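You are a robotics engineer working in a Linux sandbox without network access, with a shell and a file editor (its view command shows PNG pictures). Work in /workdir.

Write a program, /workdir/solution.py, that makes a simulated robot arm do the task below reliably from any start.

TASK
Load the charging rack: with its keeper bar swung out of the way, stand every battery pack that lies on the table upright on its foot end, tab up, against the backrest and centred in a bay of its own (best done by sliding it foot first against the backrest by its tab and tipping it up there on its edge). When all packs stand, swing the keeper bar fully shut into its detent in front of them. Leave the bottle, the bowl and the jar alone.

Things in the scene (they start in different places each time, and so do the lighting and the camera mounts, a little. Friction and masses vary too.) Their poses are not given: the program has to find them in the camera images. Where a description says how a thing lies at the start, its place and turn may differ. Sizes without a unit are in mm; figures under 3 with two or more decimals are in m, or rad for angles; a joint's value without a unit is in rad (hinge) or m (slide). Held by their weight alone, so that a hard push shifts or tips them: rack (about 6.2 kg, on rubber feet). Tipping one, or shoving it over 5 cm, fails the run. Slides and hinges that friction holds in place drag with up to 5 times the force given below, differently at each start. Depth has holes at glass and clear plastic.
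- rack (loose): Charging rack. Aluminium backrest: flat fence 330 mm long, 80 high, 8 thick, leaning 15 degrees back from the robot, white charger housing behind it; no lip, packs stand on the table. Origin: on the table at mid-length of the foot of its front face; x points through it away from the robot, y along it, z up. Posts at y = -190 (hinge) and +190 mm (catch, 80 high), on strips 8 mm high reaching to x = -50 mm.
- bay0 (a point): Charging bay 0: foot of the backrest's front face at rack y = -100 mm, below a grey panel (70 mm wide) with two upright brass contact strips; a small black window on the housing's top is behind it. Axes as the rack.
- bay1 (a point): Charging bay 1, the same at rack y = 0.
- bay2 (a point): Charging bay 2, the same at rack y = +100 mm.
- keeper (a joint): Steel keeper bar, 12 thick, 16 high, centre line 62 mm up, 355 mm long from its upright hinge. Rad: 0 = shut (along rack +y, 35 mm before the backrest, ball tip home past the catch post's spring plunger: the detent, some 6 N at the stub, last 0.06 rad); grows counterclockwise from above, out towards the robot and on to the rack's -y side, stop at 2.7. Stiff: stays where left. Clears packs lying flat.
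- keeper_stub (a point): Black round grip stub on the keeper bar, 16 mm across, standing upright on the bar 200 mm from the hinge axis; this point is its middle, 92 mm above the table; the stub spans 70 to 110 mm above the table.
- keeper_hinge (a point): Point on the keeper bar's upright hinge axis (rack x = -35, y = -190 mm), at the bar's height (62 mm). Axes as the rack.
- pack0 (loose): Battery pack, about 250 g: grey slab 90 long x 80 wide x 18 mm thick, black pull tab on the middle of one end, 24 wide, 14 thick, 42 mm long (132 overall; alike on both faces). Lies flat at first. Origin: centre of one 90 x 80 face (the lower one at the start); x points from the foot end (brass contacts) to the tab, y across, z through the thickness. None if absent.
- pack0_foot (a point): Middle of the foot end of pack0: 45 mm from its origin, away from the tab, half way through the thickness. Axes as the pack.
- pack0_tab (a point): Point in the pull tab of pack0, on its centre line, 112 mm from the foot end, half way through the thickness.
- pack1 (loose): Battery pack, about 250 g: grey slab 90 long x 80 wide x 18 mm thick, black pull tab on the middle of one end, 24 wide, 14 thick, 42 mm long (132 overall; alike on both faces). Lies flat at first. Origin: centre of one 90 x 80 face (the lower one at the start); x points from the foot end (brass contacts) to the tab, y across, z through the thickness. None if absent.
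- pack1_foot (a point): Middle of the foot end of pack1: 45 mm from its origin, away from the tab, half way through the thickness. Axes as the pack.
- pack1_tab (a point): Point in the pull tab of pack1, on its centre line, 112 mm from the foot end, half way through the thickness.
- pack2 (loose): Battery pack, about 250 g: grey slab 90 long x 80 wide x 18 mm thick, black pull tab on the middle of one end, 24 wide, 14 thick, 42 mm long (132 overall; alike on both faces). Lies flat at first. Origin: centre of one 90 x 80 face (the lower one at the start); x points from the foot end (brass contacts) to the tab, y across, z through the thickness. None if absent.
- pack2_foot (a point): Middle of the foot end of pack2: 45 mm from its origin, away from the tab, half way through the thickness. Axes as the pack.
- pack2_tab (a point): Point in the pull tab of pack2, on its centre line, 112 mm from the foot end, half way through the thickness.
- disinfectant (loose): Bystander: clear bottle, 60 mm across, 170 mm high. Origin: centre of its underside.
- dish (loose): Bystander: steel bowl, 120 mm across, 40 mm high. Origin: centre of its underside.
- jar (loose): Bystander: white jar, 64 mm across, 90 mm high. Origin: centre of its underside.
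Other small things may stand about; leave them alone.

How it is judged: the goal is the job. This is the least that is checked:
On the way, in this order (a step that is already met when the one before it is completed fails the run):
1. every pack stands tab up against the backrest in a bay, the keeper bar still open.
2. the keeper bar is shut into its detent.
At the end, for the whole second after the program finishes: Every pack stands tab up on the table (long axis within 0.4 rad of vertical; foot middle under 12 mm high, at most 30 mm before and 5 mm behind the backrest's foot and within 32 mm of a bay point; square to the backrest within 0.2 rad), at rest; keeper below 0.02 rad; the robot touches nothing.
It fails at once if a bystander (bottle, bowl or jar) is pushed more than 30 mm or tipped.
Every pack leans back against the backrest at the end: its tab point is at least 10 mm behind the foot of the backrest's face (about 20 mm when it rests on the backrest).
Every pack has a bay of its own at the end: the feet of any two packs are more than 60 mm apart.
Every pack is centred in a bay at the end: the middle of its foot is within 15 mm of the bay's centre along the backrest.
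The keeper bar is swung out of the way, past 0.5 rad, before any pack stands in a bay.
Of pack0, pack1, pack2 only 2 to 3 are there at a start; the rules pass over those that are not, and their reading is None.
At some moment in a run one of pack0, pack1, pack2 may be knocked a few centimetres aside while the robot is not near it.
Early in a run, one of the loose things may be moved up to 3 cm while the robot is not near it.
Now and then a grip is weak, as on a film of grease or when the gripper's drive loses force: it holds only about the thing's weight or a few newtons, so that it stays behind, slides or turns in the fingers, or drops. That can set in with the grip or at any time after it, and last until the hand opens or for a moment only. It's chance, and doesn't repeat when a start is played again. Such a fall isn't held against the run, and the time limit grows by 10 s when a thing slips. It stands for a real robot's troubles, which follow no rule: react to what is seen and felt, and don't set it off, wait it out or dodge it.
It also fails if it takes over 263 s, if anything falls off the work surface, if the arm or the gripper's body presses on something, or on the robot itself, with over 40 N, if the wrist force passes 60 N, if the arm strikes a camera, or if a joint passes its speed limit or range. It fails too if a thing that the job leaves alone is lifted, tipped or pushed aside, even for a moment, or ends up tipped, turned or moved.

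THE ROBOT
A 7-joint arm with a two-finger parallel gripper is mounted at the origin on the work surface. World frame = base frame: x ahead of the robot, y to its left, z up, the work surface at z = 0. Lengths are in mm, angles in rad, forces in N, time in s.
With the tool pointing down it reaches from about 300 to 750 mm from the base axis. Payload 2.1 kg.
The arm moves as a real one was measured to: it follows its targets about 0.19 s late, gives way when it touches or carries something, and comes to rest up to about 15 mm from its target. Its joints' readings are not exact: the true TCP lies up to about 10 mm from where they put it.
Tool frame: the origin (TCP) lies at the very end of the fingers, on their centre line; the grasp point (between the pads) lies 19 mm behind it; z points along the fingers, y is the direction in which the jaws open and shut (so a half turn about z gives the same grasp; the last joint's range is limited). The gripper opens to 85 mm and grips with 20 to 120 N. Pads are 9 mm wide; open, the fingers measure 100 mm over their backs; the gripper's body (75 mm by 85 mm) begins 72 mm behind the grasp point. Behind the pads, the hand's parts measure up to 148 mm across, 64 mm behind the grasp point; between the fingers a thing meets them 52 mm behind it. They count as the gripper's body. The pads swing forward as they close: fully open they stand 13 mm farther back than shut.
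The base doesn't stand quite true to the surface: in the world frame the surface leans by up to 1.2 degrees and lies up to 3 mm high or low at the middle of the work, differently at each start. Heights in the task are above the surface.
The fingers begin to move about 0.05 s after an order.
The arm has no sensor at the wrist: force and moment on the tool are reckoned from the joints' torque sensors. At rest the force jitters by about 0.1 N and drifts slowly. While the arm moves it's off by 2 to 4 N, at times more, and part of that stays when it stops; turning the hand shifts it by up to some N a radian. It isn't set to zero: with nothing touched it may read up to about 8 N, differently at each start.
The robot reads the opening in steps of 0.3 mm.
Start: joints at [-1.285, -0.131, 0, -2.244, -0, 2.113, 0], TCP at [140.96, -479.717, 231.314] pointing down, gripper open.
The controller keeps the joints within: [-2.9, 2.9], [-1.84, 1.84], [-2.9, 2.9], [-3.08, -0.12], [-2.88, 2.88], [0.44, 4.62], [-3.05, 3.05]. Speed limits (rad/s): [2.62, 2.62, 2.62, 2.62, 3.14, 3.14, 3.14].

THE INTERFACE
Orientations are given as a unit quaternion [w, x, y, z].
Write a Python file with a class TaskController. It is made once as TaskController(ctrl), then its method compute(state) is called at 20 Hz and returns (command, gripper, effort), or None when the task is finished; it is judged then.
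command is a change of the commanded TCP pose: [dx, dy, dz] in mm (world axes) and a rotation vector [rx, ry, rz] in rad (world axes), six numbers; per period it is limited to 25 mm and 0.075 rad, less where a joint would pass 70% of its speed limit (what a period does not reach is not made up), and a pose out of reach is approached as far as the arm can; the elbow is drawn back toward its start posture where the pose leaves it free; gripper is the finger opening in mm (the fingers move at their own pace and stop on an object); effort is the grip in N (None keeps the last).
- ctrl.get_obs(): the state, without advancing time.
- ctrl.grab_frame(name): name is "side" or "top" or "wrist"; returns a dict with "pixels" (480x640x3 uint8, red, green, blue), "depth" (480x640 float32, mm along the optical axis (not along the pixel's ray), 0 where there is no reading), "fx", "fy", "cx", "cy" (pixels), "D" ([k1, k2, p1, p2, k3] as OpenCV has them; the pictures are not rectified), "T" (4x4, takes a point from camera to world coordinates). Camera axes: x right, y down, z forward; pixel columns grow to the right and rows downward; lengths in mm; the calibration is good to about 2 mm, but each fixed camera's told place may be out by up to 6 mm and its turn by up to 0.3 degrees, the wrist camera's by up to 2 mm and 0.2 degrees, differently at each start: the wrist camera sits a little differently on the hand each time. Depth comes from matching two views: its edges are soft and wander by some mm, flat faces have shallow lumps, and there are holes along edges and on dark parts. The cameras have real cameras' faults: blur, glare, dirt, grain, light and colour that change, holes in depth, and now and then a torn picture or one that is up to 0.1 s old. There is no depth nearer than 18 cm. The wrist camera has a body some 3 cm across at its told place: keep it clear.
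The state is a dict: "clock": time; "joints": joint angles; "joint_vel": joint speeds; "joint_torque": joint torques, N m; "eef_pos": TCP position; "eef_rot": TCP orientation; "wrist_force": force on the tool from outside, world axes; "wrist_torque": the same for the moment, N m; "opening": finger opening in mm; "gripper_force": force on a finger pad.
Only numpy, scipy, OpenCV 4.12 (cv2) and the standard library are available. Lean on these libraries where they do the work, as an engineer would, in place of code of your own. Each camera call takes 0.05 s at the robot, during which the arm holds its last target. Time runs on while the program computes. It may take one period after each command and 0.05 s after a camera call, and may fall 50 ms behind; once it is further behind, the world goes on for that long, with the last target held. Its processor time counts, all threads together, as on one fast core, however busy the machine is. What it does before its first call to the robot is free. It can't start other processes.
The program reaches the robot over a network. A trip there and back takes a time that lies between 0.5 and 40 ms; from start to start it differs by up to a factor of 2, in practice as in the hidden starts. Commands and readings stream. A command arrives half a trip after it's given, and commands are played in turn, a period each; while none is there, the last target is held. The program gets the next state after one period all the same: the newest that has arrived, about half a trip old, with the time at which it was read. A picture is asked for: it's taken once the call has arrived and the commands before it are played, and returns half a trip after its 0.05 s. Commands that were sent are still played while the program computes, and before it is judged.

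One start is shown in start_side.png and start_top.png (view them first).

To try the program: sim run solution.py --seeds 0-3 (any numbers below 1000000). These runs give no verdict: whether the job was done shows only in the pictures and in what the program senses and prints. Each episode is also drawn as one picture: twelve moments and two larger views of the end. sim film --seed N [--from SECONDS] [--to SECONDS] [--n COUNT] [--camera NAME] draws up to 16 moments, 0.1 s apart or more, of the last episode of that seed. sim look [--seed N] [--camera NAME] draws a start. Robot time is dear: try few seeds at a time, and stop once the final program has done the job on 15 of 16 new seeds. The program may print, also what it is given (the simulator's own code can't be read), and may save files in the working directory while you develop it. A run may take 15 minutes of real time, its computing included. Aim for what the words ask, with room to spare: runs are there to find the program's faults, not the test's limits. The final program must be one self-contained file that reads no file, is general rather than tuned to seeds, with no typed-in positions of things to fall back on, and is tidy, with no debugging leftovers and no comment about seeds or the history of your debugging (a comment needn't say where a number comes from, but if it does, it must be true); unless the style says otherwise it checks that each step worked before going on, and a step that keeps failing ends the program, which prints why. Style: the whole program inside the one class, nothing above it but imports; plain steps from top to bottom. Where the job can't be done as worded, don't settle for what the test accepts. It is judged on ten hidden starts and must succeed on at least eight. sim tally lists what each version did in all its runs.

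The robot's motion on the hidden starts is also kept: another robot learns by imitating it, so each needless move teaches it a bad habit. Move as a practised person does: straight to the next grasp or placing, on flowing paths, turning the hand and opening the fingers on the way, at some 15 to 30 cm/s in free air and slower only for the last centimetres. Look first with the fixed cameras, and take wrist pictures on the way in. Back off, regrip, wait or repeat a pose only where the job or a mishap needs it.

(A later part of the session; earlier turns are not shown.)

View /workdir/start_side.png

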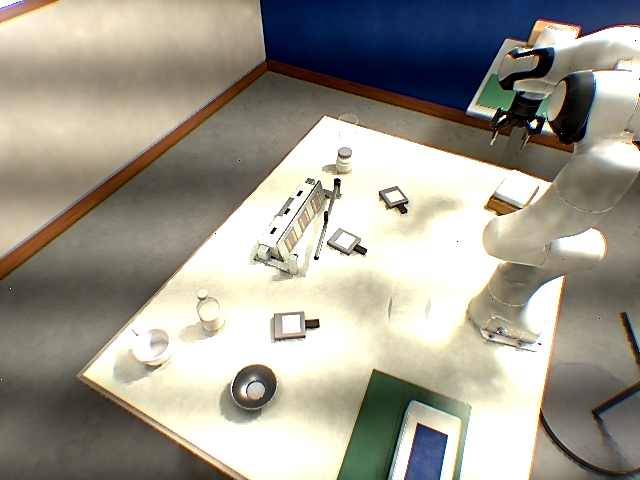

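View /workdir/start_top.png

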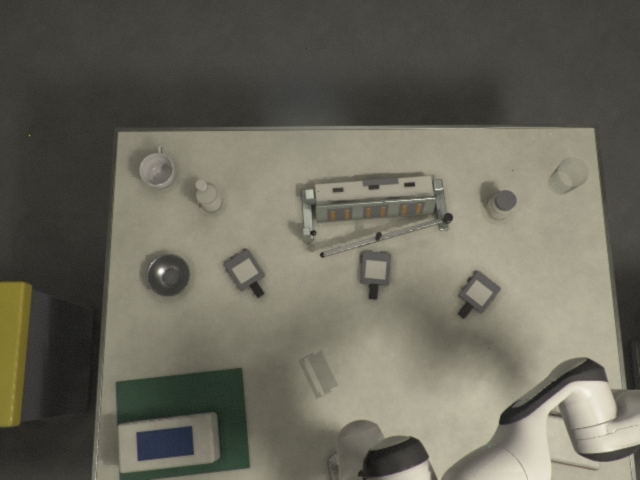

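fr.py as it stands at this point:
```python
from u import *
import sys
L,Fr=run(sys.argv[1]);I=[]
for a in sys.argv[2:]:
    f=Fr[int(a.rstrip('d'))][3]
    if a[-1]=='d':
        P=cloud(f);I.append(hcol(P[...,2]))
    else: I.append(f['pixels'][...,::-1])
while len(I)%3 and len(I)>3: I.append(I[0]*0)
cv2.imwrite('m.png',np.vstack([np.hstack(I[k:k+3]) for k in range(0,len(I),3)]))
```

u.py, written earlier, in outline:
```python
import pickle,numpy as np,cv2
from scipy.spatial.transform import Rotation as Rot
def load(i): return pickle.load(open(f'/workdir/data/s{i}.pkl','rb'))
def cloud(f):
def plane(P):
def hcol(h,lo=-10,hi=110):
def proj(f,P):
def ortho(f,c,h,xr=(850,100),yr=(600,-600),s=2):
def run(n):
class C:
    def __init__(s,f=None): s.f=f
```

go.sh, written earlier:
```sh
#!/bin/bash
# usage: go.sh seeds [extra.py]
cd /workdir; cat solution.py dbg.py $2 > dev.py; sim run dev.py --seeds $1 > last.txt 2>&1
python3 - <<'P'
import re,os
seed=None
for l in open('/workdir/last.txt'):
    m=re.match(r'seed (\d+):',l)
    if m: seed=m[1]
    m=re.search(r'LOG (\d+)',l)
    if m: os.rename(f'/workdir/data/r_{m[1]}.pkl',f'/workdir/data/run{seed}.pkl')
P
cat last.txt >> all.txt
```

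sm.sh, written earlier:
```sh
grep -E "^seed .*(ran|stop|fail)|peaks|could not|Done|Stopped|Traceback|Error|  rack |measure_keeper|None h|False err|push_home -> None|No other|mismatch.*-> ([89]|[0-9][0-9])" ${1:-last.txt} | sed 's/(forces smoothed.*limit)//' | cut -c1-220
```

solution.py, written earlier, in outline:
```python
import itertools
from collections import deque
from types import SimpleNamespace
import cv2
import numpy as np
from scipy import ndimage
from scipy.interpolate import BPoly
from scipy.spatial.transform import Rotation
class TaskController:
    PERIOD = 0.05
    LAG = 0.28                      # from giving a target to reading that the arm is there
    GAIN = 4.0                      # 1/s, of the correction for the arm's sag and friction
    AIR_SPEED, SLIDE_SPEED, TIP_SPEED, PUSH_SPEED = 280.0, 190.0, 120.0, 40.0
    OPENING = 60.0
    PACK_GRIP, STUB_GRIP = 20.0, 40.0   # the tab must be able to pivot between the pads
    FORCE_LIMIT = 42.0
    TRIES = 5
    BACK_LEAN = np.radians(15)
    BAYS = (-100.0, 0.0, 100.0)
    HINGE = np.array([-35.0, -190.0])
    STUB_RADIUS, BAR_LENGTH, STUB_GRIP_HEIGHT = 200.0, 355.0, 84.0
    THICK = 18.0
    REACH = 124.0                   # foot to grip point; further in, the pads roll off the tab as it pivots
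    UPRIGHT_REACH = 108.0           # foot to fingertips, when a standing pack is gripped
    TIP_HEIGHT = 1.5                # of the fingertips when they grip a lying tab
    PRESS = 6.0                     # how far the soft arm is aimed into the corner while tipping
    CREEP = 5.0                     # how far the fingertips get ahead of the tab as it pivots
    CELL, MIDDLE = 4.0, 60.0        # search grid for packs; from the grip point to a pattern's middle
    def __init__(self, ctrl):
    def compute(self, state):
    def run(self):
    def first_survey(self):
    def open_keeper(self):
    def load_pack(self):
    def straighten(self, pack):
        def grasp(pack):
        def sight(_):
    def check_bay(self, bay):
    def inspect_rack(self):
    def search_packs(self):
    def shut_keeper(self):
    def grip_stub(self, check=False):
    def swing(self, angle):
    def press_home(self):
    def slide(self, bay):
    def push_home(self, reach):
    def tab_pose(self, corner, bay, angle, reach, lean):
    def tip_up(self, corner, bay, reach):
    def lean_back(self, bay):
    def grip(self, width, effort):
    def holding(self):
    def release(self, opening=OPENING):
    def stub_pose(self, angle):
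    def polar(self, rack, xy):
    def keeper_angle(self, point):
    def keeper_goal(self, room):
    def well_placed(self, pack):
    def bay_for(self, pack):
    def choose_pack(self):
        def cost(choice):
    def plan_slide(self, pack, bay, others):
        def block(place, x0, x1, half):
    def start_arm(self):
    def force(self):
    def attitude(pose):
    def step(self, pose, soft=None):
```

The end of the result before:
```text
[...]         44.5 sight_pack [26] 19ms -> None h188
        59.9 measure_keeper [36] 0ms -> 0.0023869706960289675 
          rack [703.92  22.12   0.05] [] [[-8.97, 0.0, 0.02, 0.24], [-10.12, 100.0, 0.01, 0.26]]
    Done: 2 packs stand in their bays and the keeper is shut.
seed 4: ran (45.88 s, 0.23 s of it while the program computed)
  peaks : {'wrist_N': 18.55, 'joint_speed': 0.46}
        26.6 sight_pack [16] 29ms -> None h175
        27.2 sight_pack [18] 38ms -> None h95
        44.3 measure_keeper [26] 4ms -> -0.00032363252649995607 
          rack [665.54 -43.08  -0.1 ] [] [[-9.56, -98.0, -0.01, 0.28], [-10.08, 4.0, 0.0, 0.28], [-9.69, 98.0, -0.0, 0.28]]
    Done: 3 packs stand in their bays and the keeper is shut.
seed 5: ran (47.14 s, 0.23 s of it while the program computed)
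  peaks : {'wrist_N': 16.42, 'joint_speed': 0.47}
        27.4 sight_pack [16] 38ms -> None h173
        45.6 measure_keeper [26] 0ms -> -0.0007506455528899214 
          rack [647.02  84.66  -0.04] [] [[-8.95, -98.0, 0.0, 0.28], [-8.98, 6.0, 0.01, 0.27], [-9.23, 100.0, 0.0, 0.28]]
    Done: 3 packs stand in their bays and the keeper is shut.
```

```bash
cd /workdir; cat > ends.py <<'E'
import re,cv2,numpy as np,sys
I=[]
for s,p in re.findall(r'seed (\d+) drawn, picture: (\S+)',open('last.txt').read()):
    im=cv2.imread(p)[675:,:600].copy();cv2.putText(im,s,(520,30),0,1,(0,0,255),2);I.append(cv2.resize(im[:360],None,fx=.8,fy=.8))
while len(I)%4: I.append(I[0]*0)
cv2.imwrite('m.png',np.vstack([np.hstack(I[k:k+4]) for k in range(0,len(I),4)]))
E
python3 ends.py; grep -E "^seed|grip|swing|press|push_home|see_bay|mismatch" last.txt | sed 's/rack\[.*st\[/st[/' | cut -c1-150 | awk '/^seed 4/,0' | head -70
```

View /workdir/m.png

```text
seed 4: ran (45.88 s, 0.23 s of it while the program computed)
      3.7-  4.2 grip -> True err[ 2.66 -2.01 -1.97] F[-2.81  0.73  2.75] op14 k0.301
      4.2-  7.2 swing -> True err[-5.94  5.67 -2.53] F[ 2.06  3.04 -0.4 ] op14 k2.458
     11.0- 11.4 grip -> True err[ 1.21  0.63 -0.04] F[-2.38  0.89  3.95] op23 k2.458
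     12.4- 13.1 push_home -> -0.3537023844917684 err[-11.46  -0.18  -2.39] F[-3.26 -0.14 -1.34] op23 k2.458
        15.4 see_bay [8] 17ms -> True st[[-9.36, 2.0, -0.01, 0.23]]
        15.8 see_bay [9] 22ms -> True st[[-9.71, 4.0, -0.0, 0.27]]
        18.8 mismatch [13] 0ms -> 0 
     18.8- 19.2 grip -> True err[1.09 0.34 0.16] F[-2.22 -0.87  3.51] op23 k2.458
     21.0- 21.9 push_home -> 0.07610754357922644 err[-16.72   1.49  -0.31] F[-5.17  1.03  1.04] op23 k2.458
        24.1 see_bay [14] 22ms -> True st[[-9.71, 4.0, -0.0, 0.27], [-6.15, 96.0, -0.01, 0.24]]
        24.6 see_bay [15] 24ms -> True st[[-9.71, 4.0, -0.0, 0.27], [-6.4, 94.0, -0.0, 0.27]]
        28.1 mismatch [19] 4ms -> 0 
     28.1- 28.6 grip -> True err[ 1.22 -0.97 -1.06] F[-1.66  0.63  4.68] op23 k2.458
     30.8- 31.5 push_home -> -1.8115763258610968 err[-14.38   0.     0.83] F[-3.52 -0.59  1.26] op23 k2.458
        33.8 see_bay [20] 26ms -> True st[[-13.53, -100.0, -0.01, 0.25], [-9.71, 4.0, -0.0, 0.27], [-6.4, 94.0, -0.0, 0.27]]
        34.1 see_bay [21] 25ms -> True st[[-13.89, -98.0, -0.0, 0.28], [-9.71, 4.0, -0.0, 0.27], [-6.4, 94.0, -0.0, 0.27]]
        37.1 mismatch [25] 0ms -> 0 
     37.1- 37.6 grip -> True err[-1.5   0.13 -0.66] F[-1.27  1.42  1.75] op14 k2.471
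     37.6- 40.7 swing -> True err[-16.82   0.14  -2.5 ] F[-7.15  1.19  1.32] op14 k0.081
     40.7- 41.5 press_home -> None err[-31.52   1.8   -3.03] F[-20.28   2.27   3.52] op14 k0.000
seed 5: ran (47.14 s, 0.23 s of it while the program computed)
      3.8-  4.3 grip -> True err[ 2.76  1.52 -2.6 ] F[-1.91  0.42  2.67] op14 k0.782
      4.3-  6.9 swing -> True err[-7.89  3.93 -4.05] F[-1.68  0.24 -0.61] op14 k2.608
     10.8- 11.2 grip -> True err[4.62 3.36 0.04] F[-1.14  1.17  2.82] op23 k2.608
     12.4- 13.2 push_home -> 0.5870483405782636 err[-12.63  -2.21  -1.99] F[-3.78 -0.92 -2.35] op23 k2.608
        15.5 see_bay [8] 26ms -> True st[[-9.55, 4.0, 0.0, 0.23]]
        15.8 see_bay [9] 26ms -> True st[[-9.57, 4.0, 0.0, 0.26]]
        19.2 mismatch [13] 0ms -> 0 
     19.2- 19.7 grip -> True err[2.19 3.89 0.38] F[-0.16 -1.3   5.2 ] op23 k2.608
     21.7- 22.6 push_home -> 3.154638432082905 err[-13.62   0.23   0.45] F[-4.2   0.79  0.19] op23 k2.608
        24.8 see_bay [14] 20ms -> True st[[-9.57, 4.0, 0.0, 0.26], [-6.61, 98.0, -0.01, 0.24]]
        25.2 see_bay [15] 27ms -> True st[[-9.57, 4.0, 0.0, 0.26], [-7.01, 96.0, -0.0, 0.27]]
        28.9 mismatch [19] 4ms -> 0 
     28.9- 29.4 grip -> True err[ 6.54  1.18 -0.2 ] F[1.   1.76 2.68] op23 k2.608
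     31.8- 32.6 push_home -> -3.056673341591491 err[-14.22  -0.1    0.51] F[-4.46 -1.48  2.07] op23 k2.608
        34.8 see_bay [20] 25ms -> True st[[-12.54, -100.0, -0.0, 0.22], [-9.57, 4.0, 0.0, 0.26], [-7.01, 96.0, -0.0, 0.27]]
        35.2 see_bay [21] 23ms -> True st[[-13.29, -100.0, 0.0, 0.27], [-9.57, 4.0, 0.0, 0.26], [-7.01, 96.0, -0.0, 0.27]]
        38.3 mismatch [25] 4ms -> 0 
     38.3- 38.9 grip -> True err[-1.68 -0.79 -1.58] F[-0.04  0.18  0.55] op14 k2.613
     38.9- 42.1 swing -> True err[-14.66  -0.87  -1.26] F[-0.21  2.77 -0.08] op13 k0.070
     42.1- 42.9 press_home -> None err[-27.55  -0.61  -1.58] F[-13.61   4.95   4.56] op13 k0.000
seed 0 drawn, picture: /workdir/pics/film_27_0.png
seed 1 drawn, picture: /workdir/pics/film_27_1.png
seed 3 drawn, picture: /workdir/pics/film_27_3.png
seed 4 drawn, picture: /workdir/pics/film_27_4.png
seed 5 drawn, picture: /workdir/pics/film_27_5.png
```

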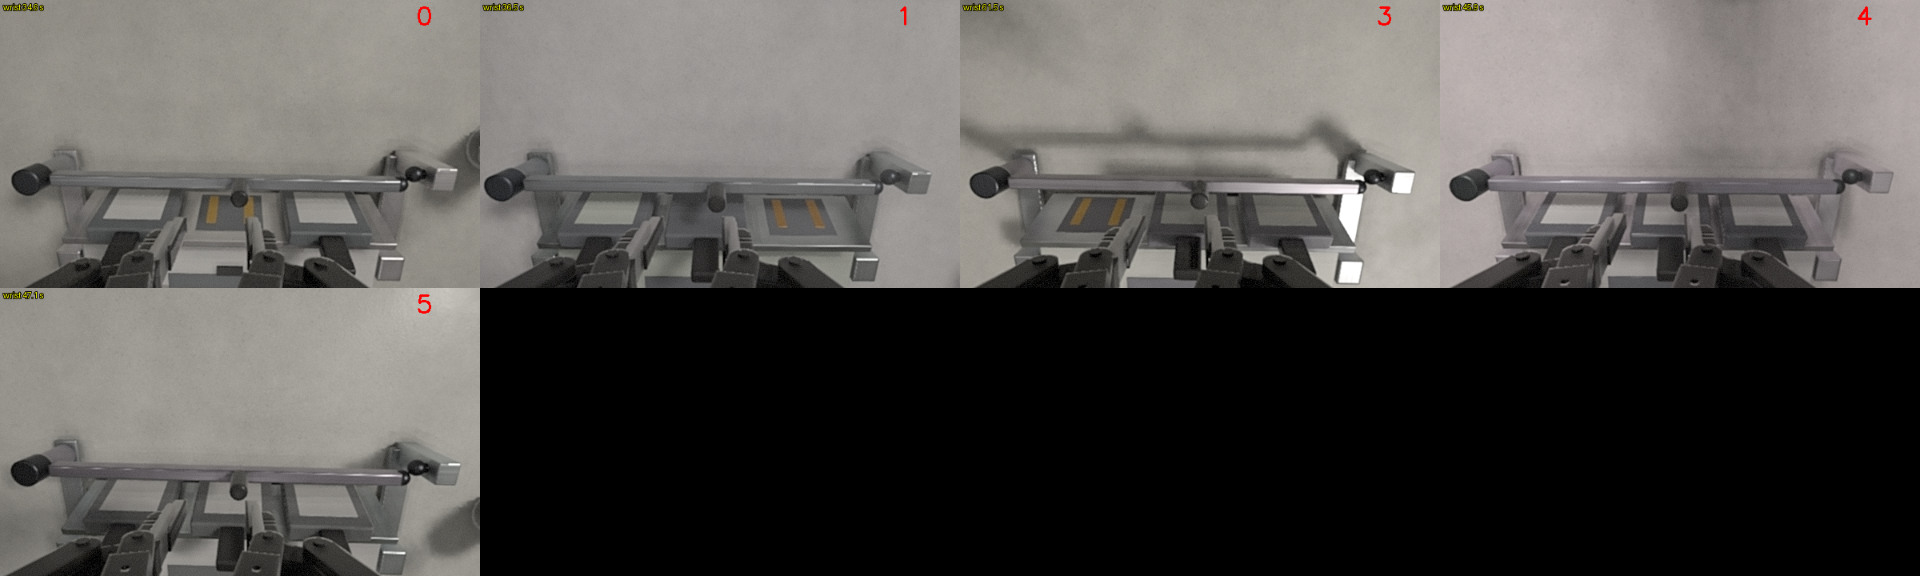

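```bash
cd /workdir; cat > inj.py <<'E'
_Dbg=TaskController
class TaskController(_Dbg):
    TMAX=150
    def __init__(s,c):
        super().__init__(c); s.fired=set(); s.until=-1; s.plan=None; s.t0={}
    def compute(s,st):
        r=super().compute(st)
        if r is None: return r
        if s.plan is None:
            x=s.rack_top[0]; s.plan=PLANS(s.rack_top); print('could not: PLAN',s.plan)
        z=st['eef_pos'][2]-s.rack_z; x=s.to_local(s.rack,st['eef_pos'][:2])[0]
        if s.tag!=getattr(s,'last',None): s.last=s.tag; s.since=st['clock']
        age=st['clock']-s.since
        cond=dict(slide=s.tag=='slide' and age>0.9, tiplow=s.tag=='tip_up' and z>75, tiphigh=s.tag=='tip_up' and x>-32,
                  open=s.tag=='swing' and age>1.2, shut=s.tag=='swing' and s.standing and s.keeper<0.9, press=s.tag=='press_home', shutlate=s.tag=='swing' and s.standing and s.keeper<0.35)
        for k in s.plan:
            if k in s.fired: continue
            if cond.get(k) and st['clock']>s.until+3:
                s.fired.add(k); s.until=st['clock']+0.4; print(f"could not: INJECT {k} {st['clock']:.1f}")
            if k=='rack' and s.tag=='slide' and False: pass
            if k=='rack' and s.tag=='approach' and s.keeper>1.5:
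                s.fired.add(k); d=np.array([6,24,.03]); s.rack=s.rack+d; s.rack_top=s.rack_top+d; print('could not: INJECT rack')
        if st['clock']<s.until: return r[0],max(r[1],34),r[2]
        return r
def PLANS(r):
    P={(693,-81):['open','slide','tiplow'],(701,-83):['tiphigh','shut'],(667,41):['rack','press'],(718,58):['tiplow','tiphigh','shutlate']}
    return P[min(P,key=lambda k:np.hypot(k[0]-r[0],k[1]-r[1]))]
E
./go.sh 6-9 inj.py; bash sm.sh | grep -v "None h"; python3 ends.py
```

View /workdir/m.png

```text
seed 6: ran (57.56 s, 0.43 s of it while the program computed)
  peaks : {'wrist_N': 18.06, 'joint_speed': 0.46}
    could not: PLAN ['open', 'slide', 'tiplow']
    could not: INJECT open 5.3
      4.1-  5.4 swing -> False err[-17.25  46.3   -1.76] F[-2.25  1.41 -0.45] op21 k1.796
    5.8 s: could not open the keeper
    could not: INJECT slide 9.9
      9.0- 10.0 slide -> False err[-24.62 -25.28  -3.98] F[-0.91 -3.84 -1.06] op30 k1.796
    10.4 s: could not load a pack
    could not: INJECT tiplow 16.4
     15.4- 16.5 tip_up -> False err[-32.49  -1.04 -16.  ] F[-2.14  0.51 -0.64] op30 k1.796
    16.9 s: could not load a pack
          rack [704.29 -84.09  -0.01] [[569.1, -184.8, -0.0], [517.2, 101.4, 0.9]] []
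    27.9 s: could not load a pack
        44.1 mismatch [35] 0ms -> 16 
          rack [704.08 -85.58  -0.01] [] [[-9.64, -100.0, -0.0, 0.27], [-10.35, 102.0, -0.01, 0.28]]
        55.8 measure_keeper [41] 4ms -> -0.003525183011347813 
          rack [704.21 -85.09  -0.01] [] [[-11.42, -100.0, 0.01, 0.29], [-9.92, 100.0, -0.0, 0.28]]
    Done: 2 packs stand in their bays and the keeper is shut.
seed 7: ran (55.73 s, 0.53 s of it while the program computed)
  peaks : {'wrist_N': 19.51, 'joint_speed': 0.47}
    could not: PLAN ['tiphigh', 'shut']
    could not: INJECT tiphigh 13.5
     11.8- 13.6 tip_up -> False err[-36.59   1.86   5.84] F[-1.05 -0.85  1.25] op30 k1.809
    14.0 s: could not load a pack
          rack [708.16 -89.64  -0.06] [[446.0, 80.8, 0.6], [364.7, 179.1, 0.4]] [[-8.51, -104.0, 0.01, -0.04]]
    could not: INJECT shut 45.5
     44.1- 45.7 swing -> False err[-45.27 -26.11  -5.93] F[ 1.   -1.94 -2.02] op21 k0.740
    46.4 s: could not shut the keeper
        53.9 measure_keeper [35] 4ms -> 0.007088651582417086 
          rack [706.09 -90.51  -0.06] [] [[-7.41, -98.0, -0.01, 0.27], [-8.6, 0.0, 0.02, 0.27], [-9.06, 102.0, 0.01, 0.27]]
    Done: 3 packs stand in their bays and the keeper is shut.
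seed 8: ran (59.02 s, 0.49 s of it while the program computed)
  peaks : {'wrist_N': 16.19, 'joint_speed': 0.46}
    could not: PLAN ['rack', 'press']
    could not: INJECT rack
     19.4- 20.0 grip -> False err[-1.64 -0.16  0.5 ] F[-0.4   0.58 -0.67] op0 k2.094
     16.7- 20.4 straighten -> False err[-4.64 -3.09  0.26] F[-0.33  0.17 -0.61] op47 k2.094
    20.4 s: could not straighten a pack
          rack [677.81  39.23   0.11] [[356.5, 223.9, 0.2]] [[-12.72, -30.0, -0.01, 0.3]]
        30.3 mismatch [25] 0ms -> 48 
          rack [678.04  39.77   0.11] [[364.9, 224.0, 0.3]] [[-9.72, -2.0, -0.0, 0.27]]
    could not: INJECT press 47.8
        50.3 measure_keeper [37] 0ms -> 0.05455374580318947 
          rack [678.22  39.79   0.11] [] [[-10.81, -2.0, 0.0, 0.29], [-9.71, 100.0, 0.0, 0.27]]
    50.3 s: could not shut the keeper
        57.3 measure_keeper [41] 0ms -> -0.0005247655109709081 
          rack [678.06  39.77   0.11] [] [[-10.86, -2.0, 0.0, 0.29], [-10.3, 100.0, 0.0, 0.28]]
    Done: 2 packs stand in their bays and the keeper is shut.
seed 9: ran (86.81 s, 0.72 s of it while the program computed)
  peaks : {'wrist_N': 17.25, 'joint_speed': 0.46}
    could not: PLAN ['tiplow', 'tiphigh', 'shutlate']
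    could not: INJECT tiplow 13.4
     12.4- 13.6 tip_up -> False err[-28.66  -2.62 -14.88] F[ 0.1  -0.27 -1.93] op31 k1.995
    14.0 s: could not load a pack
          rack [718.43  52.97   0.11] [[585.0, 36.9, 0.1], [374.0, 293.4, 0.3], [384.5, -195.2, -0.1]] []
    could not: INJECT tiphigh 21.1
     19.3- 21.2 tip_up -> False err[-35.24  -5.18  -1.3 ] F[-0.86 -0.31 -1.99] op31 k1.995
    21.6 s: could not load a pack
          rack [718.23  52.95   0.11] [[374.0, 293.4, 0.3], [384.5, -195.2, -0.1]] []
        35.3 mismatch [22] 0ms -> 24 
          rack [718.26  52.44   0.11] [[367.8, 297.9, 0.3]] [[-10.29, -96.0, 0.0, 0.28]]
     55.6- 56.1 push_home -> None err[-22.41  -1.6   -1.98] F[-5.3  -0.05 -0.01] op23 k1.995
    56.5 s: could not load a pack
          rack [718.33  53.48   0.11] [[577.3, 34.1, 0.1]] [[-8.54, 6.0, -0.01, -0.01], [-10.48, 100.0, -0.0, 0.28]]
    could not: INJECT shutlate 77.6
     75.3- 77.7 swing -> False err[-28.97  -7.73  -4.75] F[-0.41 -1.62 -2.64] op21 k0.205
    78.0 s: could not shut the keeper
        84.9 measure_keeper [60] 4ms -> -0.0009654440984285305 
          rack [717.73  52.91   0.11] [] [[-9.78, -100.0, 0.0, 0.28], [-9.82, 2.0, 0.0, 0.28], [-9.34, 100.0, 0.0, 0.28]]
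    Done: 3 packs stand in their bays and the keeper is shut.
```

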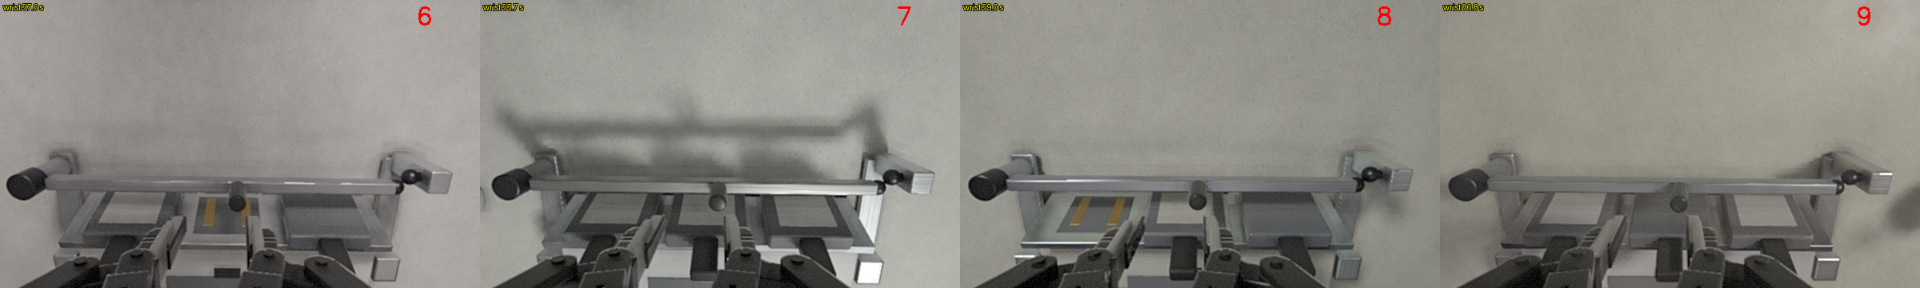

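```bash
cd /workdir; awk '/^seed 6/,/^seed 7/' last.txt | awk '$1+0>20 && $1+0<45' | cut -c1-190; echo; awk '/^seed 8/,/^seed 9/' last.txt | awk '$1+0>10 && $1+0<29' | cut -c1-220; awk '/^seed 9/,0' last.txt | awk '$1+0>20 && $1+0<60' | grep -v sight| cut -c1-100; python3 fr.py 9 12 12d 22 23 23d 24
```

View /workdir/m.png

```text
        20.1 sight_pack [14] 52ms -> [ 565.85 -181.48    8.81    0.      0.  ] h104
     21.2- 21.6 grip -> True err[-0.48 -0.06  0.8 ] F[-2.69  1.55  4.79] op23 k1.796
     21.6- 21.8 slide -> True err[-1.47  0.91  0.25] F[-2.57  1.63  4.88] op23 k1.796
     21.8- 22.4 push_home -> -4.941439202539172 err[-17.19  -1.32   0.41] F[-6.83  2.2   3.47] op23 k1.796
        24.8 see_bay [15] 31ms -> True rack[699.95 -89.04  -0.01] z6.3 sureTrue ly[[517.2, 101.4, 0.9]] st[[-10.06, -96.0, 0.01, 0.25]]
     22.4- 24.8 tip_up -> True err[-10.94   0.18  -4.72] F[-1.92  0.28  0.99] op23 k1.796
     24.8- 25.3 release -> None err[-0.7  -2.05 -2.8 ] F[-0.25  0.43  2.17] op45 k1.796
        25.3 see_bay [16] 31ms -> True rack[699.88 -87.54  -0.01] z6.1 sureTrue ly[[517.2, 101.4, 0.9]] st[[-10.28, -96.0, 0.0, 0.28]]
        26.9 sight_pack [17] 33ms -> None h181
        27.4 sight_pack [18] 25ms -> None h143
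        27.5 sight_pack [19] 40ms -> None h117
        27.6 sight_pack [20] 30ms -> None h93
        27.8 sight_pack [21] 41ms -> None h79
        27.9 sight_pack [22] 31ms -> None h70
     25.3- 27.9 approach -> (None, False) err[-10.78  -2.41   1.67] F[-0.78 -1.78  0.78] op60 k1.796
    27.9 s: could not load a pack
        31.0 mismatch [23] 0ms -> 0 
        31.0 survey [23] 125ms -> None rack[699.88 -87.54  -0.01] z6.1 sureTrue ly[[518.6, 157.3, 0.8]] st[[-10.28, -96.0, 0.0, 0.28]]
     27.9- 31.0 search_packs -> True err[ 1.8   2.63 -2.39] F[-0.76 -1.14  1.25] op60 k1.796
        33.6 sight_pack [26] 30ms -> [528.03 155.17   9.01   0.81   0.  ] h200
        33.9 sight_pack [27] 45ms -> [527.94 157.47   9.69   0.82   0.  ] h147
        34.2 sight_pack [28] 49ms -> [527.12 159.48   9.8    0.8    0.  ] h103
     31.0- 35.0 approach -> (array([527.12, 159.48,   9.8 ,   0.8 ,   0.  ]), np.True_) err[-0.85 -0.02  1.81] F[-0.7  -1.8   0.08] op60 k1.796
        35.0 mismatch [29] 4ms -> 0 
     35.0- 35.5 grip -> True err[ 3.14 -0.18 -2.17] F[-0.13  1.72 -0.92] op23 k1.796
     35.5- 37.4 slide -> True err[-21.1    1.11   5.63] F[ 0.21  0.78 -0.19] op23 k1.796
     37.4- 38.4 push_home -> 5.638220459302474 err[-14.31  -0.04   0.19] F[-4.1   1.24  1.22] op23 k1.796
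        40.6 see_bay [30] 26ms -> True rack[706.84 -85.63  -0.01] z6.6 sureTrue ly[] st[[-10.28, -96.0, 0.0, 0.28], [-9.98, 98.0, 0.0, 0.24]]
     38.4- 40.6 tip_up -> True err[-10.71   0.81  -4.77] F[-0.15  3.11  0.97] op23 k1.796
     40.6- 41.0 release -> None err[-0.65 -0.97 -2.92] F[0.85 2.26 0.17] op45 k1.796
        41.0 see_bay [31] 26ms -> True rack[706.68 -85.62  -0.01] z6.5 sureTrue ly[] st[[-10.28, -96.0, 0.0, 0.28], [-10.36, 100.0, 0.01, 0.28]]
        42.9 sight_stub [32] 26ms -> [ 476.97 -347.53   93.4     0.36    0.  ] h121 rack[706.68 -85.62  -0.01] True
        43.3 sight_stub [33] 28ms -> [ 473.19 -346.9    92.37    0.35    0.  ] h83 rack[706.68 -85.62  -0.01] True
        43.5 sight_stub [34] 24ms -> [ 471.53 -346.65   92.19    0.35    0.  ] h48 rack[706.68 -85.62  -0.01] True
     41.0- 44.1 approach -> (array([ 471.53, -346.65,   92.19,    0.35,    0.  ]), np.True_) err[-3.22  2.3   4.11] F[ 0.62  1.46 -0.36] op60 k1.934
        44.1 mismatch [35] 0ms -> 16 
        44.1 survey [35] 73ms -> None rack[706.68 -85.62  -0.01] z6.5 sureFalse ly[] st[[-10.28, -96.0, 0.0, 0.28], [-10.36, 100.0, 0.01, 0.28]]
     44.1- 46.4 inspect_rack -> True err[ 1.34 -3.97 -2.89] F[0.55 2.31 0.23] op60 k1.934

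     10.2- 10.6 grip -> True err[1.01 0.47 0.88] F[-0.5   1.15  3.48] op23 k2.094
     10.6- 12.7 slide -> True err[-16.34  -0.87   0.64] F[ 3.74  1.08 -2.32] op23 k2.094
     12.7- 13.2 push_home -> -11.978631447677571 err[-13.06  -3.51  -2.08] F[-0.65  1.39 -1.61] op23 k2.094
        15.5 see_bay [9] 19ms -> True rack[675.4   35.95   0.11] z5.3 sureTrue ly[[356.5, 223.9, 0.2]] st[[-9.62, -74.0, 0.01, 0.24]]
     13.2- 15.5 tip_up -> True err[-9.73 -1.47 -4.31] F[ 2.34  0.71 -1.69] op23 k2.094
     15.5- 15.8 release -> None err[-1.31 -3.4  -3.12] F[3.6  1.02 0.03] op47 k2.094
        15.8 see_bay [10] 28ms -> True rack[675.61  33.96   0.11] z5.2 sureTrue ly[[356.5, 223.9, 0.2]] st[[-10.59, -72.0, 0.0, 0.28]]
        16.1 see_bay [11] 31ms -> True rack[675.54  33.95   0.11] z5.2 sureTrue ly[[356.5, 223.9, 0.2]] st[[-10.27, -72.0, 0.0, 0.28]]
        16.4 see_bay [12] 21ms -> True rack[675.66  33.96   0.11] z5.2 sureTrue ly[[356.5, 223.9, 0.2]] st[[-10.2, -72.0, 0.0, 0.27]]
        17.3 see_bay [13] 29ms -> True rack[676.09  35.02   0.11] z5.5 sureTrue ly[[356.5, 223.9, 0.2]] st[[-10.22, -74.0, 0.0, 0.27]]
        18.1 see_bay [14] 20ms -> False rack[676.23  35.54   0.11] z5.8 sureTrue ly[[356.5, 223.9, 0.2]] st[]
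        18.3 see_bay [15] 31ms -> False rack[675.81  37.     0.11] z5.9 sureTrue ly[[356.5, 223.9, 0.2]] st[]
     16.7- 19.4 approach -> (array([705.36, -36.12, 111.89,   0.11,   0.1 ]), np.True_) err[-2.84 -0.74 -0.73] F[2.56 0.47 0.46] op60 k2.094
     19.4- 20.0 grip -> False err[-1.64 -0.16  0.5 ] F[-0.4   0.58 -0.67] op0 k2.094
     20.0- 20.4 release -> None err[-4.64 -3.09  0.26] F[-0.33  0.17 -0.61] op47 k2.094
     16.7- 20.4 straighten -> False err[-4.64 -3.09  0.26] F[-0.33  0.17 -0.61] op47 k2.094
    20.4 s: could not straighten a pack
     20.4- 21.8 inspect_rack -> True err[-5.32 -4.3  -2.81] F[ 0.74 -0.01  0.11] op60 k2.094
        22.9 see_bay [17] 25ms -> True rack[678.38  35.27   0.1 ] z6.0 sureTrue ly[[356.5, 223.9, 0.2]] st[[-12.87, -30.0, -0.01, 0.31]]
        23.2 see_bay [18] 23ms -> True rack[677.73  36.21   0.11] z5.8 sureTrue ly[[356.5, 223.9, 0.2]] st[[-12.64, -30.0, 0.0, 0.3]]
        23.4 see_bay [19] 29ms -> True rack[677.3   36.67   0.11] z5.7 sureTrue ly[[356.5, 223.9, 0.2]] st[[-12.47, -30.0, 0.0, 0.3]]
     21.8- 24.1 approach -> (array([701.95,   9.27, 111.64,   0.11,   0.1 ]), np.True_) err[ 0.7  -0.55  2.48] F[ 1.03 -0.66 -0.68] op60 k2.094
     24.1- 24.4 grip -> True err[ 1.07 -0.67 -0.69] F[-0.63  0.06  0.45] op22 k2.094
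        26.6 see_bay [20] 29ms -> True rack[677.35  39.69   0.11] z6.0 sureTrue ly[[356.5, 223.9, 0.2]] st[[-9.72, -4.0, 0.0, 0.26]]
     26.6- 27.0 release -> None err[-4.08 -1.94  0.32] F[-1.16  0.74  0.33] op47 k2.094
        27.0 see_bay [21] 29ms -> True rack[677.1   39.66   0.11] z5.8 sureTrue ly[[356.5, 223.9, 0.2]] st[[-9.61, -2.0, 0.0, 0.27]]
     21.8- 27.0 straighten -> True err[-4.08 -1.94  0.32] F[-1.16  0.74  0.33] op47 k2.094
        28.6 sight_pack [22] 52ms -> [364.19 219.8    5.05   0.25   0.  ] h179
     27.0- 30.3 approach -> (array([364.91, 224.01,   6.88,   0.26,   0.  ]), np.True_) err[-2.09 -0.07 -0.27] F[-0.7   0.72  0.62] op60 k2.094
     21.2- 21.6 release -> None err[12.18 -0.02 -6.46] F[ 0.19  0.18 -1.14] op42 k1.995
    21.6 s: could not load a pack
     21.6- 23.0 inspect_rack -> True err[-7.6  -1.13 -1.06] F[ 0.05 -0.81 -0.57] op60 k1.995
     23.0- 26.3 approach -> (array([ 382.59, -205.61,   10.4 ,   -0.03,    0.  ]), np.True_) err[-2.
     26.3- 26.7 grip -> True err[ 0.21 -0.58 -0.13] F[-1.76  1.    3.17] op23 k1.995
     26.7- 28.4 slide -> True err[-16.7   -4.7   -1.33] F[-0.11 -0.4  -0.92] op23 k1.995
     28.4- 29.1 push_home -> -4.536497748811243 err[-14.01  -3.52  -2.1 ] F[-3.89 -1.44 -2.05] op23 
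        31.4 see_bay [17] 22ms -> True rack[715.23  47.09   0.11] z5.3 sureTrue ly[[374.0, 293.4, 0.
     29.1- 31.4 tip_up -> True err[-9.37 -0.29 -2.23] F[-2.08 -0.47 -0.17] op23 k1.995
     31.4- 31.8 release -> None err[-1.17  0.1  -2.06] F[-1.44 -0.25  0.69] op46 k1.995
        31.8 see_bay [18] 23ms -> True rack[714.98  49.07   0.11] z5.2 sureTrue ly[[374.0, 293.4, 0.
     31.8- 35.3 approach -> (array([367.77, 297.88,   7.23,   0.25,   0.  ]), np.True_) err[-2.68 -1
        35.3 mismatch [22] 0ms -> 24 
     35.3- 38.2 inspect_rack -> True err[ 1.02  1.88 -2.08] F[ 0.6  -0.46 -0.3 ] op60 k1.995
     38.2- 41.5 approach -> (array([373.88, 294.27,   7.29,   0.26,   0.  ]), np.True_) err[-2.39 -0
     41.5- 42.0 grip -> True err[0.36 0.72 0.49] F[-1.88 -1.28  3.35] op23 k1.995
     42.0- 43.9 slide -> True err[-18.43  -0.23   1.51] F[-0.69 -0.43  0.2 ] op23 k1.995
     43.9- 44.7 push_home -> 3.788169090445777 err[-13.63  -1.18  -0.42] F[-3.49 -0.58  0.52] op23 k
        47.0 see_bay [29] 29ms -> True rack[720.5  54.7   0.1] z4.2 sureTrue ly[] st[[-10.29, -96.0,
     44.7- 47.0 tip_up -> True err[-10.2   -0.91  -4.93] F[-0.48 -0.28 -0.38] op23 k1.995
     47.0- 47.5 release -> None err[ 0.28 -3.79 -3.45] F[1.59 0.04 2.11] op46 k1.995
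        47.5 see_bay [30] 24ms -> True rack[720.66  53.72   0.1 ] z3.9 sureTrue ly[] st[[-10.29, -96
        50.5 survey [31] 125ms -> None rack[720.66  53.72   0.1 ] z3.9 sureTrue ly[[570.2, -15.7, -0
     47.5- 50.5 search_packs -> True err[ 1.08  3.78 -1.33] F[-0.84 -0.34  0.64] op60 k1.995
     50.5- 53.9 approach -> (array([571.07, -18.46,   7.37,  -0.05,   0.  ]), np.True_) err[-2.46  0
     53.9- 54.4 grip -> True err[0.82 0.94 1.4 ] F[-2.84  0.16  4.25] op23 k1.995
     54.4- 55.6 slide -> True err[-27.23  -2.6    4.31] F[-1.13  0.8  -2.11] op23 k1.995
     55.6- 56.1 push_home -> None err[-22.41  -1.6   -1.98] F[-5.3  -0.05 -0.01] op23 k1.995
     56.1- 56.5 release -> None err[-4.11 -0.96 -1.05] F[ 0.49  0.53 -0.82] op46 k1.995
    56.5 s: could not load a pack
     56.5- 58.5 inspect_rack -> True err[ 0.14 -0.23 -3.8 ] F[-0.41  1.6  -0.  ] op60 k1.995
        59.4 see_bay [40] 27ms -> False rack[719.11  51.05   0.1 ] z5.9 sureTrue ly[[577.3, 34.1, 0.
        59.7 see_bay [41] 18ms -> False rack[718.76  51.51   0.11] z6.1 sureTrue ly[[577.3, 34.1, 0.
        59.9 see_bay [42] 30ms -> False rack[718.58  52.5    0.11] z6.3 sureTrue ly[[577.3, 34.1, 0.
     58.5- 61.0 approach -> (array([711.06,  55.2 , 114.13,   0.1 ,   0.3 ]), np.True_) err[-1.32  0
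     58.5- 64.1 straighten -> True err[-2.89 -2.71  0.84] F[-1.07 -1.28 -0.14] op45 k1.995
```

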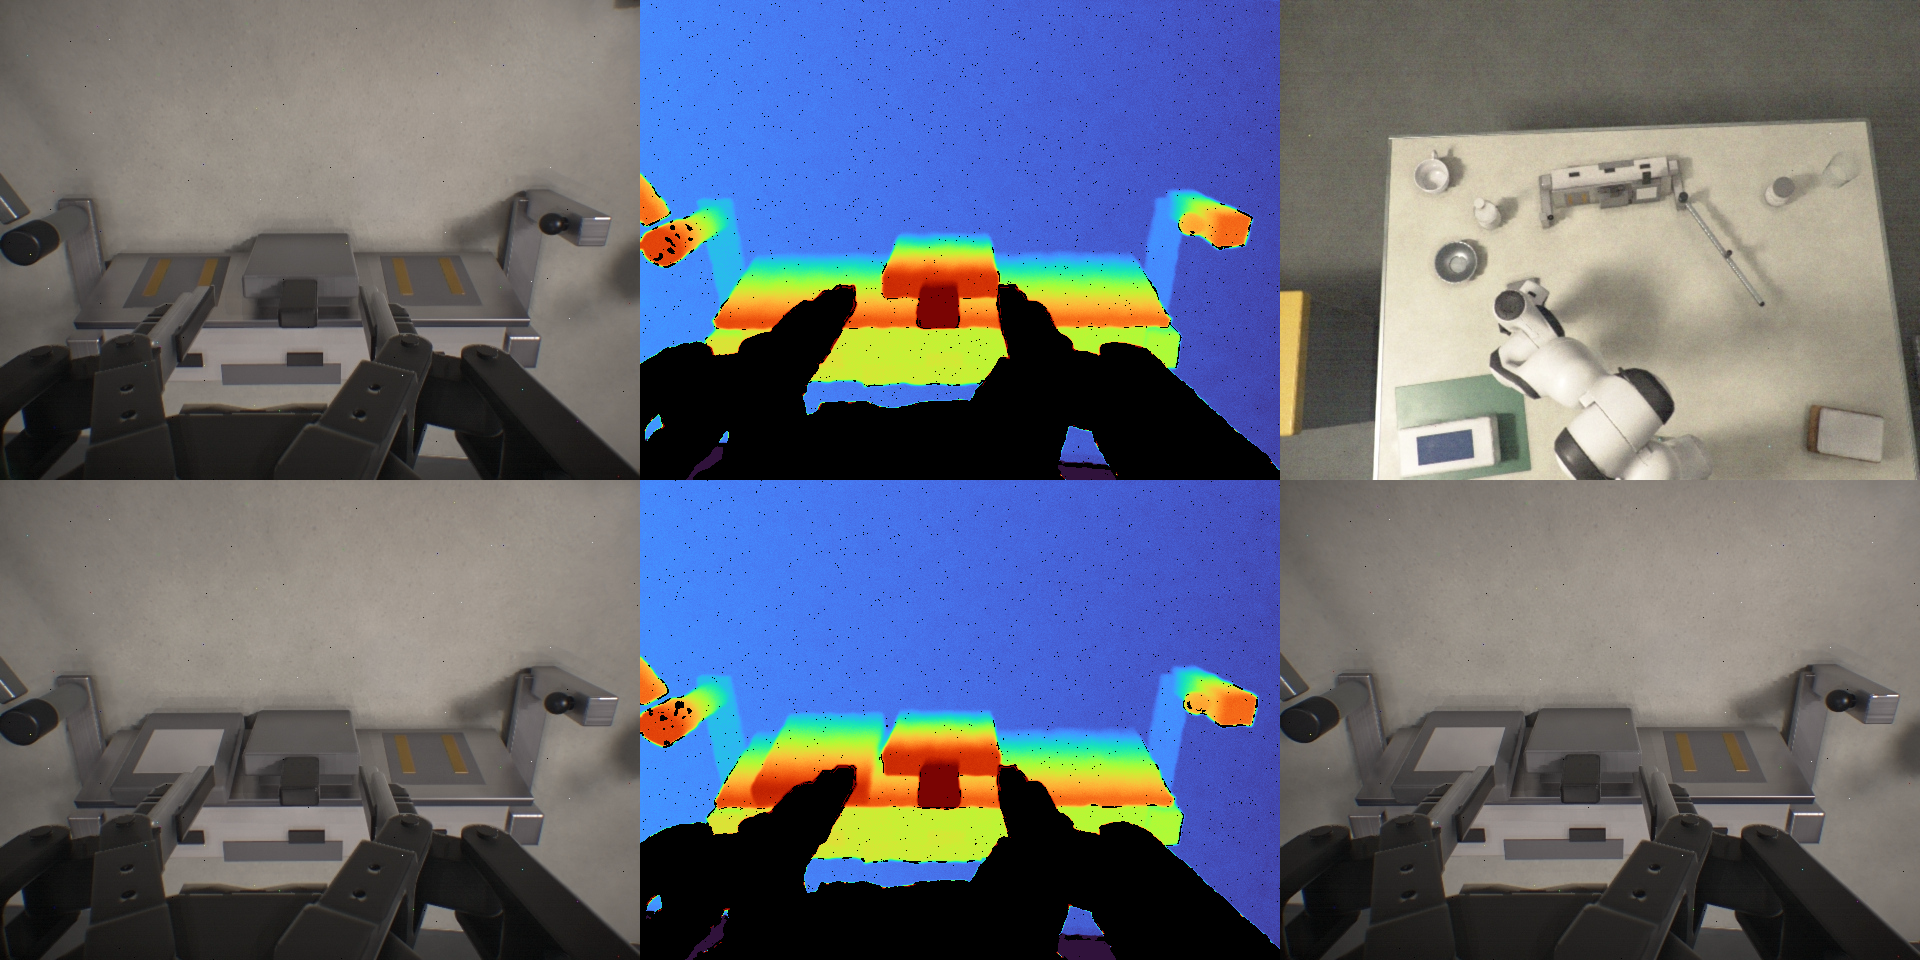

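```bash
cd /workdir; python3 fr.py 6 17 18 20 35 35d 29; cat > t4.py <<'E'
from u import *
from solution import TaskController as TC
from types import SimpleNamespace as S
L,Fr=run(6);c=TC(C());c.ctrl.f=Fr[0][3];v=c.look('top');r=c.fit_rack(v,c.find_rack(v));print(r)
for i,(n,t,tag,f) in enumerate(Fr):
    if n=='top' and t<45:
        c.ctrl.f=f;v=c.look('top');print(i,t,c.fit_rack(v,c.find_rack(v)))
c.ctrl.f=Fr[35][3];v=c.look('top');x,y,h,b=c.before_backrest(v,r)
print([(k,int((abs(y-k)<2).sum()),round(float(np.median(b[abs(y-k)<2])))) for k in range(-158,160,4) if (abs(y-k)<2).any()])
E
python3 t4.py
```

View /workdir/m.png

```text
[693.347 -81.399  -0.02 ]
0 0.0 [693.347 -81.399  -0.02 ]
23 30.9833 [696.774 -81.615  -0.033]
29 34.9917 [694.488 -81.473  -0.049]
35 44.1083 [696.371 -81.463  -0.113]
[(-158, 14, 0), (-154, 16, 1), (-150, 17, 1), (-146, 11, 3), (-142, 12, 6), (-138, 11, 9), (-134, 13, 12), (-130, 10, 13), (-126, 15, 14), (-122, 16, 14), (-118, 16, 15), (-114, 15, 16), (-110, 16, 17), (-106, 18, 17), (-102, 17, 17), (-98, 17, 17), (-94, 17, 17), (-90, 15, 16), (-86, 16, 15), (-82, 15, 17), (-78, 15, 17), (-74, 15, 17), (-70, 18, 17), (-66, 26, 12), (-62, 25, 10), (-58, 29, 5), (-54, 18, 0), (-50, 20, -2), (-46, 15, -2), (-42, 16, -3), (-38, 15, -2), (-34, 17, -2), (-30, 17, -1), (-26, 15, -1), (-22, 18, -2), (-18, 18, -2), (-14, 19, -2), (-10, 17, -3), (-6, 17, -4), (-2, 17, -4), (2, 16, -5), (6, 15, -6), (10, 14, -5), (14, 12, -4), (18, 16, -4), (22, 15, -4), (26, 16, -5), (30, 10, -7), (34, 10, -6), (38, 8, -7), (42, 13, -7), (46, 15, -6), (50, 11, -3), (54, 14, 0), (58, 15, 3), (62, 14, 6), (66, 12, 8), (70, 16, 8), (74, 13, 7), (78, 13, 8), (82, 13, 9), (86, 15, 10), (90, 14, 10), (94, 14, 11), (98, 16, 13), (102, 14, 12), (106, 15, 13), (110, 14, 13), (114, 13, 13), (118, 16, 13), (122, 12, 15), (126, 18, 15), (130, 10, 13), (134, 20, 11), (138, 18, 5), (142, 13, -1), (146, 17, -4), (150, 10, -6), (154, 13, -7)]
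```

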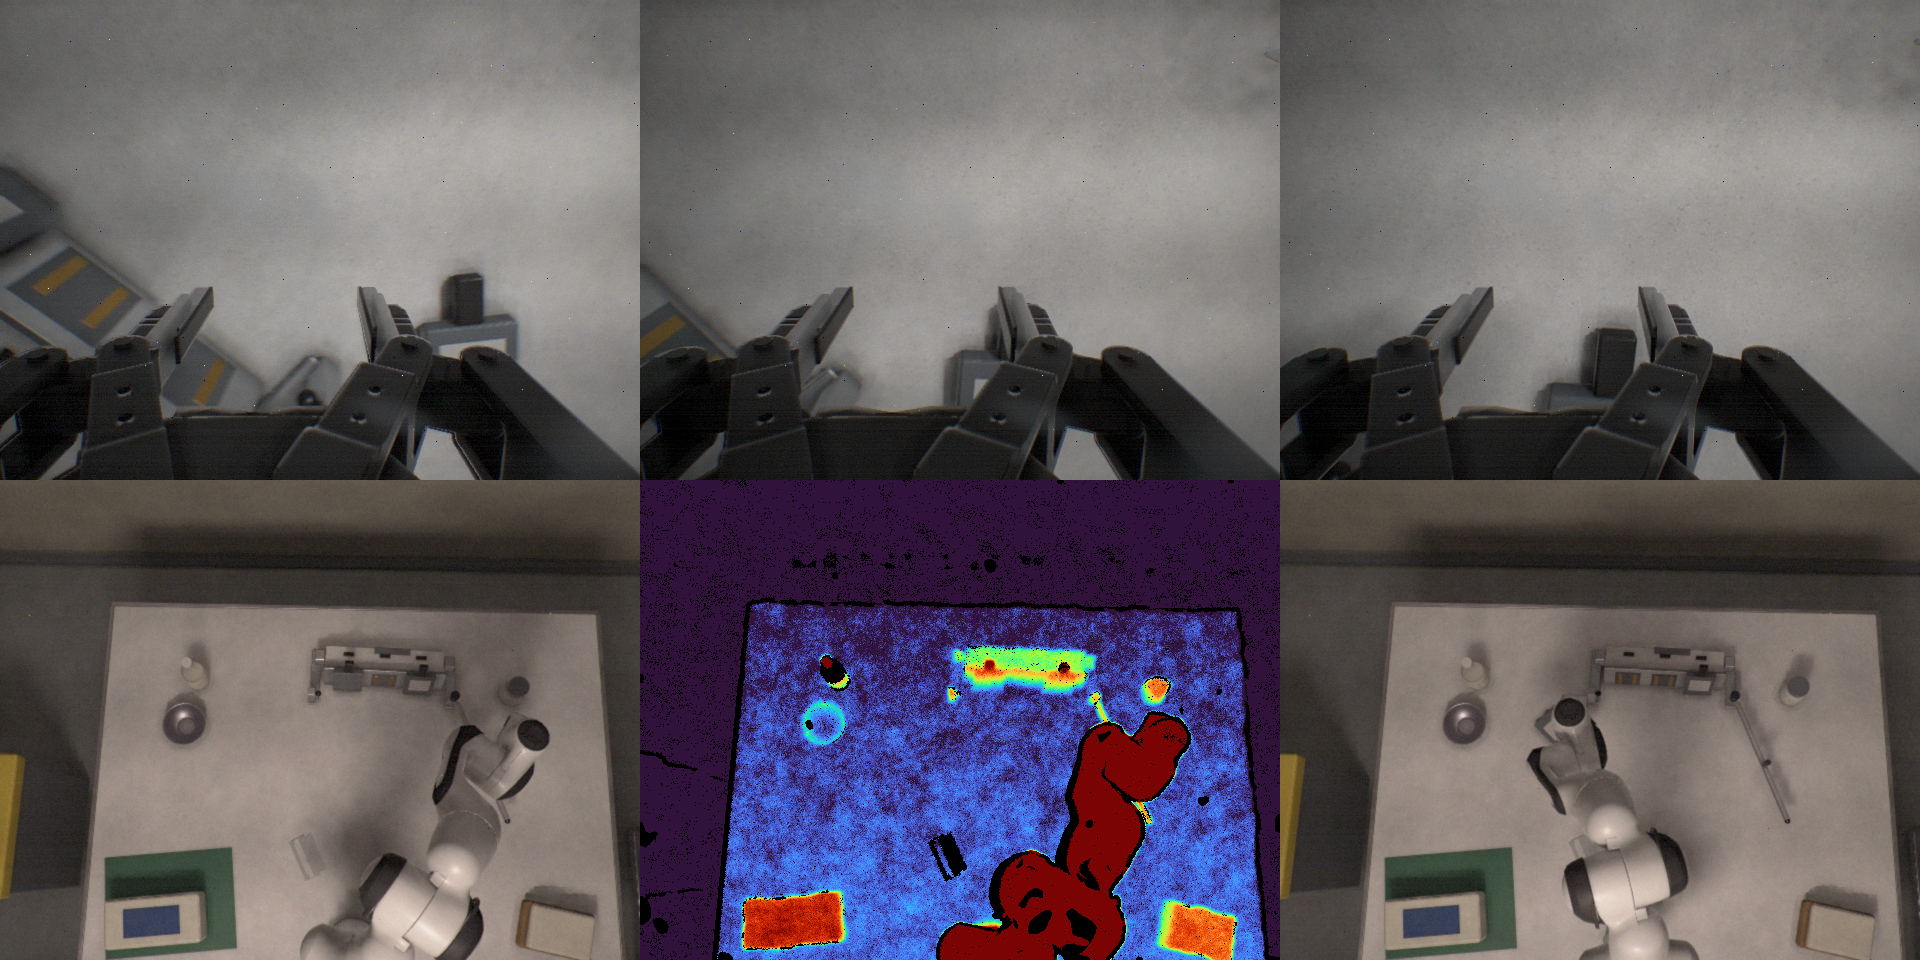

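```bash
cd /workdir; python3 - <<'E'
import re,numpy as np
from u import *
G=[];cur=[]
for l in open('all.txt'):
    m=re.search(r'(sight_\w+) .*-> \[([^\]]*)\]',l)
    if m: cur.append((m[1],np.array(m[2].split(),float)))
    elif 'approach' in l:
        if len(cur)>1:G.append(cur)
        cur=[]
for k in('sight_pack','sight_stub'):
    D=np.array([g[-1][1]-g[-2][1] for g in G if g[0][0]==k]);print(k,len(D),'last-prev mean',D.mean(0),'max',abs(D).max(0))
    D=np.array([g[1][1]-g[0][1] for g in G if g[0][0]==k]);print(k,len(D),'2nd-1st max',abs(D).max(0))
d=load(2)
def ray(f,u,v): return f['T'][:3,3],f['T'][:3,:3]@[(u-f['cx'])/f['fx'],(v-f['cy'])/f['fy'],1]
for a,b in(((270+123/2.4,320+68/2.4),(360+(335-240)/2.4,250+70/2.4)),((270+166/2.4,320+148/2.4),(360+(420-240)/2.4,250+73/2.4))):
    o1,r1=ray(d['top'],*a);o2,r2=ray(d['side'],*b);t=np.linalg.lstsq(np.c_[r1,-r2],o2-o1,rcond=None)[0];print(o1+r1*t[0],o2+r2*t[1])
E
```

```text
sight_pack 51 last-prev mean [-0.28   1.777  0.405  0.002  0.   ] max [8.96 6.49 2.19 0.03 0.  ]
sight_pack 51 2nd-1st max [9.26 6.54 2.19 0.03 0.  ]
sight_stub 36 last-prev mean [-0.272  0.757 -0.153 -0.004  0.   ] max [1.89 1.98 0.43 0.01 0.  ]
sight_stub 36 2nd-1st max [4.37 2.35 1.24 0.02 0.  ]
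[288.521 106.044 142.382] [290.21  106.192 142.503]
[204.493  67.661 147.42 ] [202.27   67.595 147.385]
```

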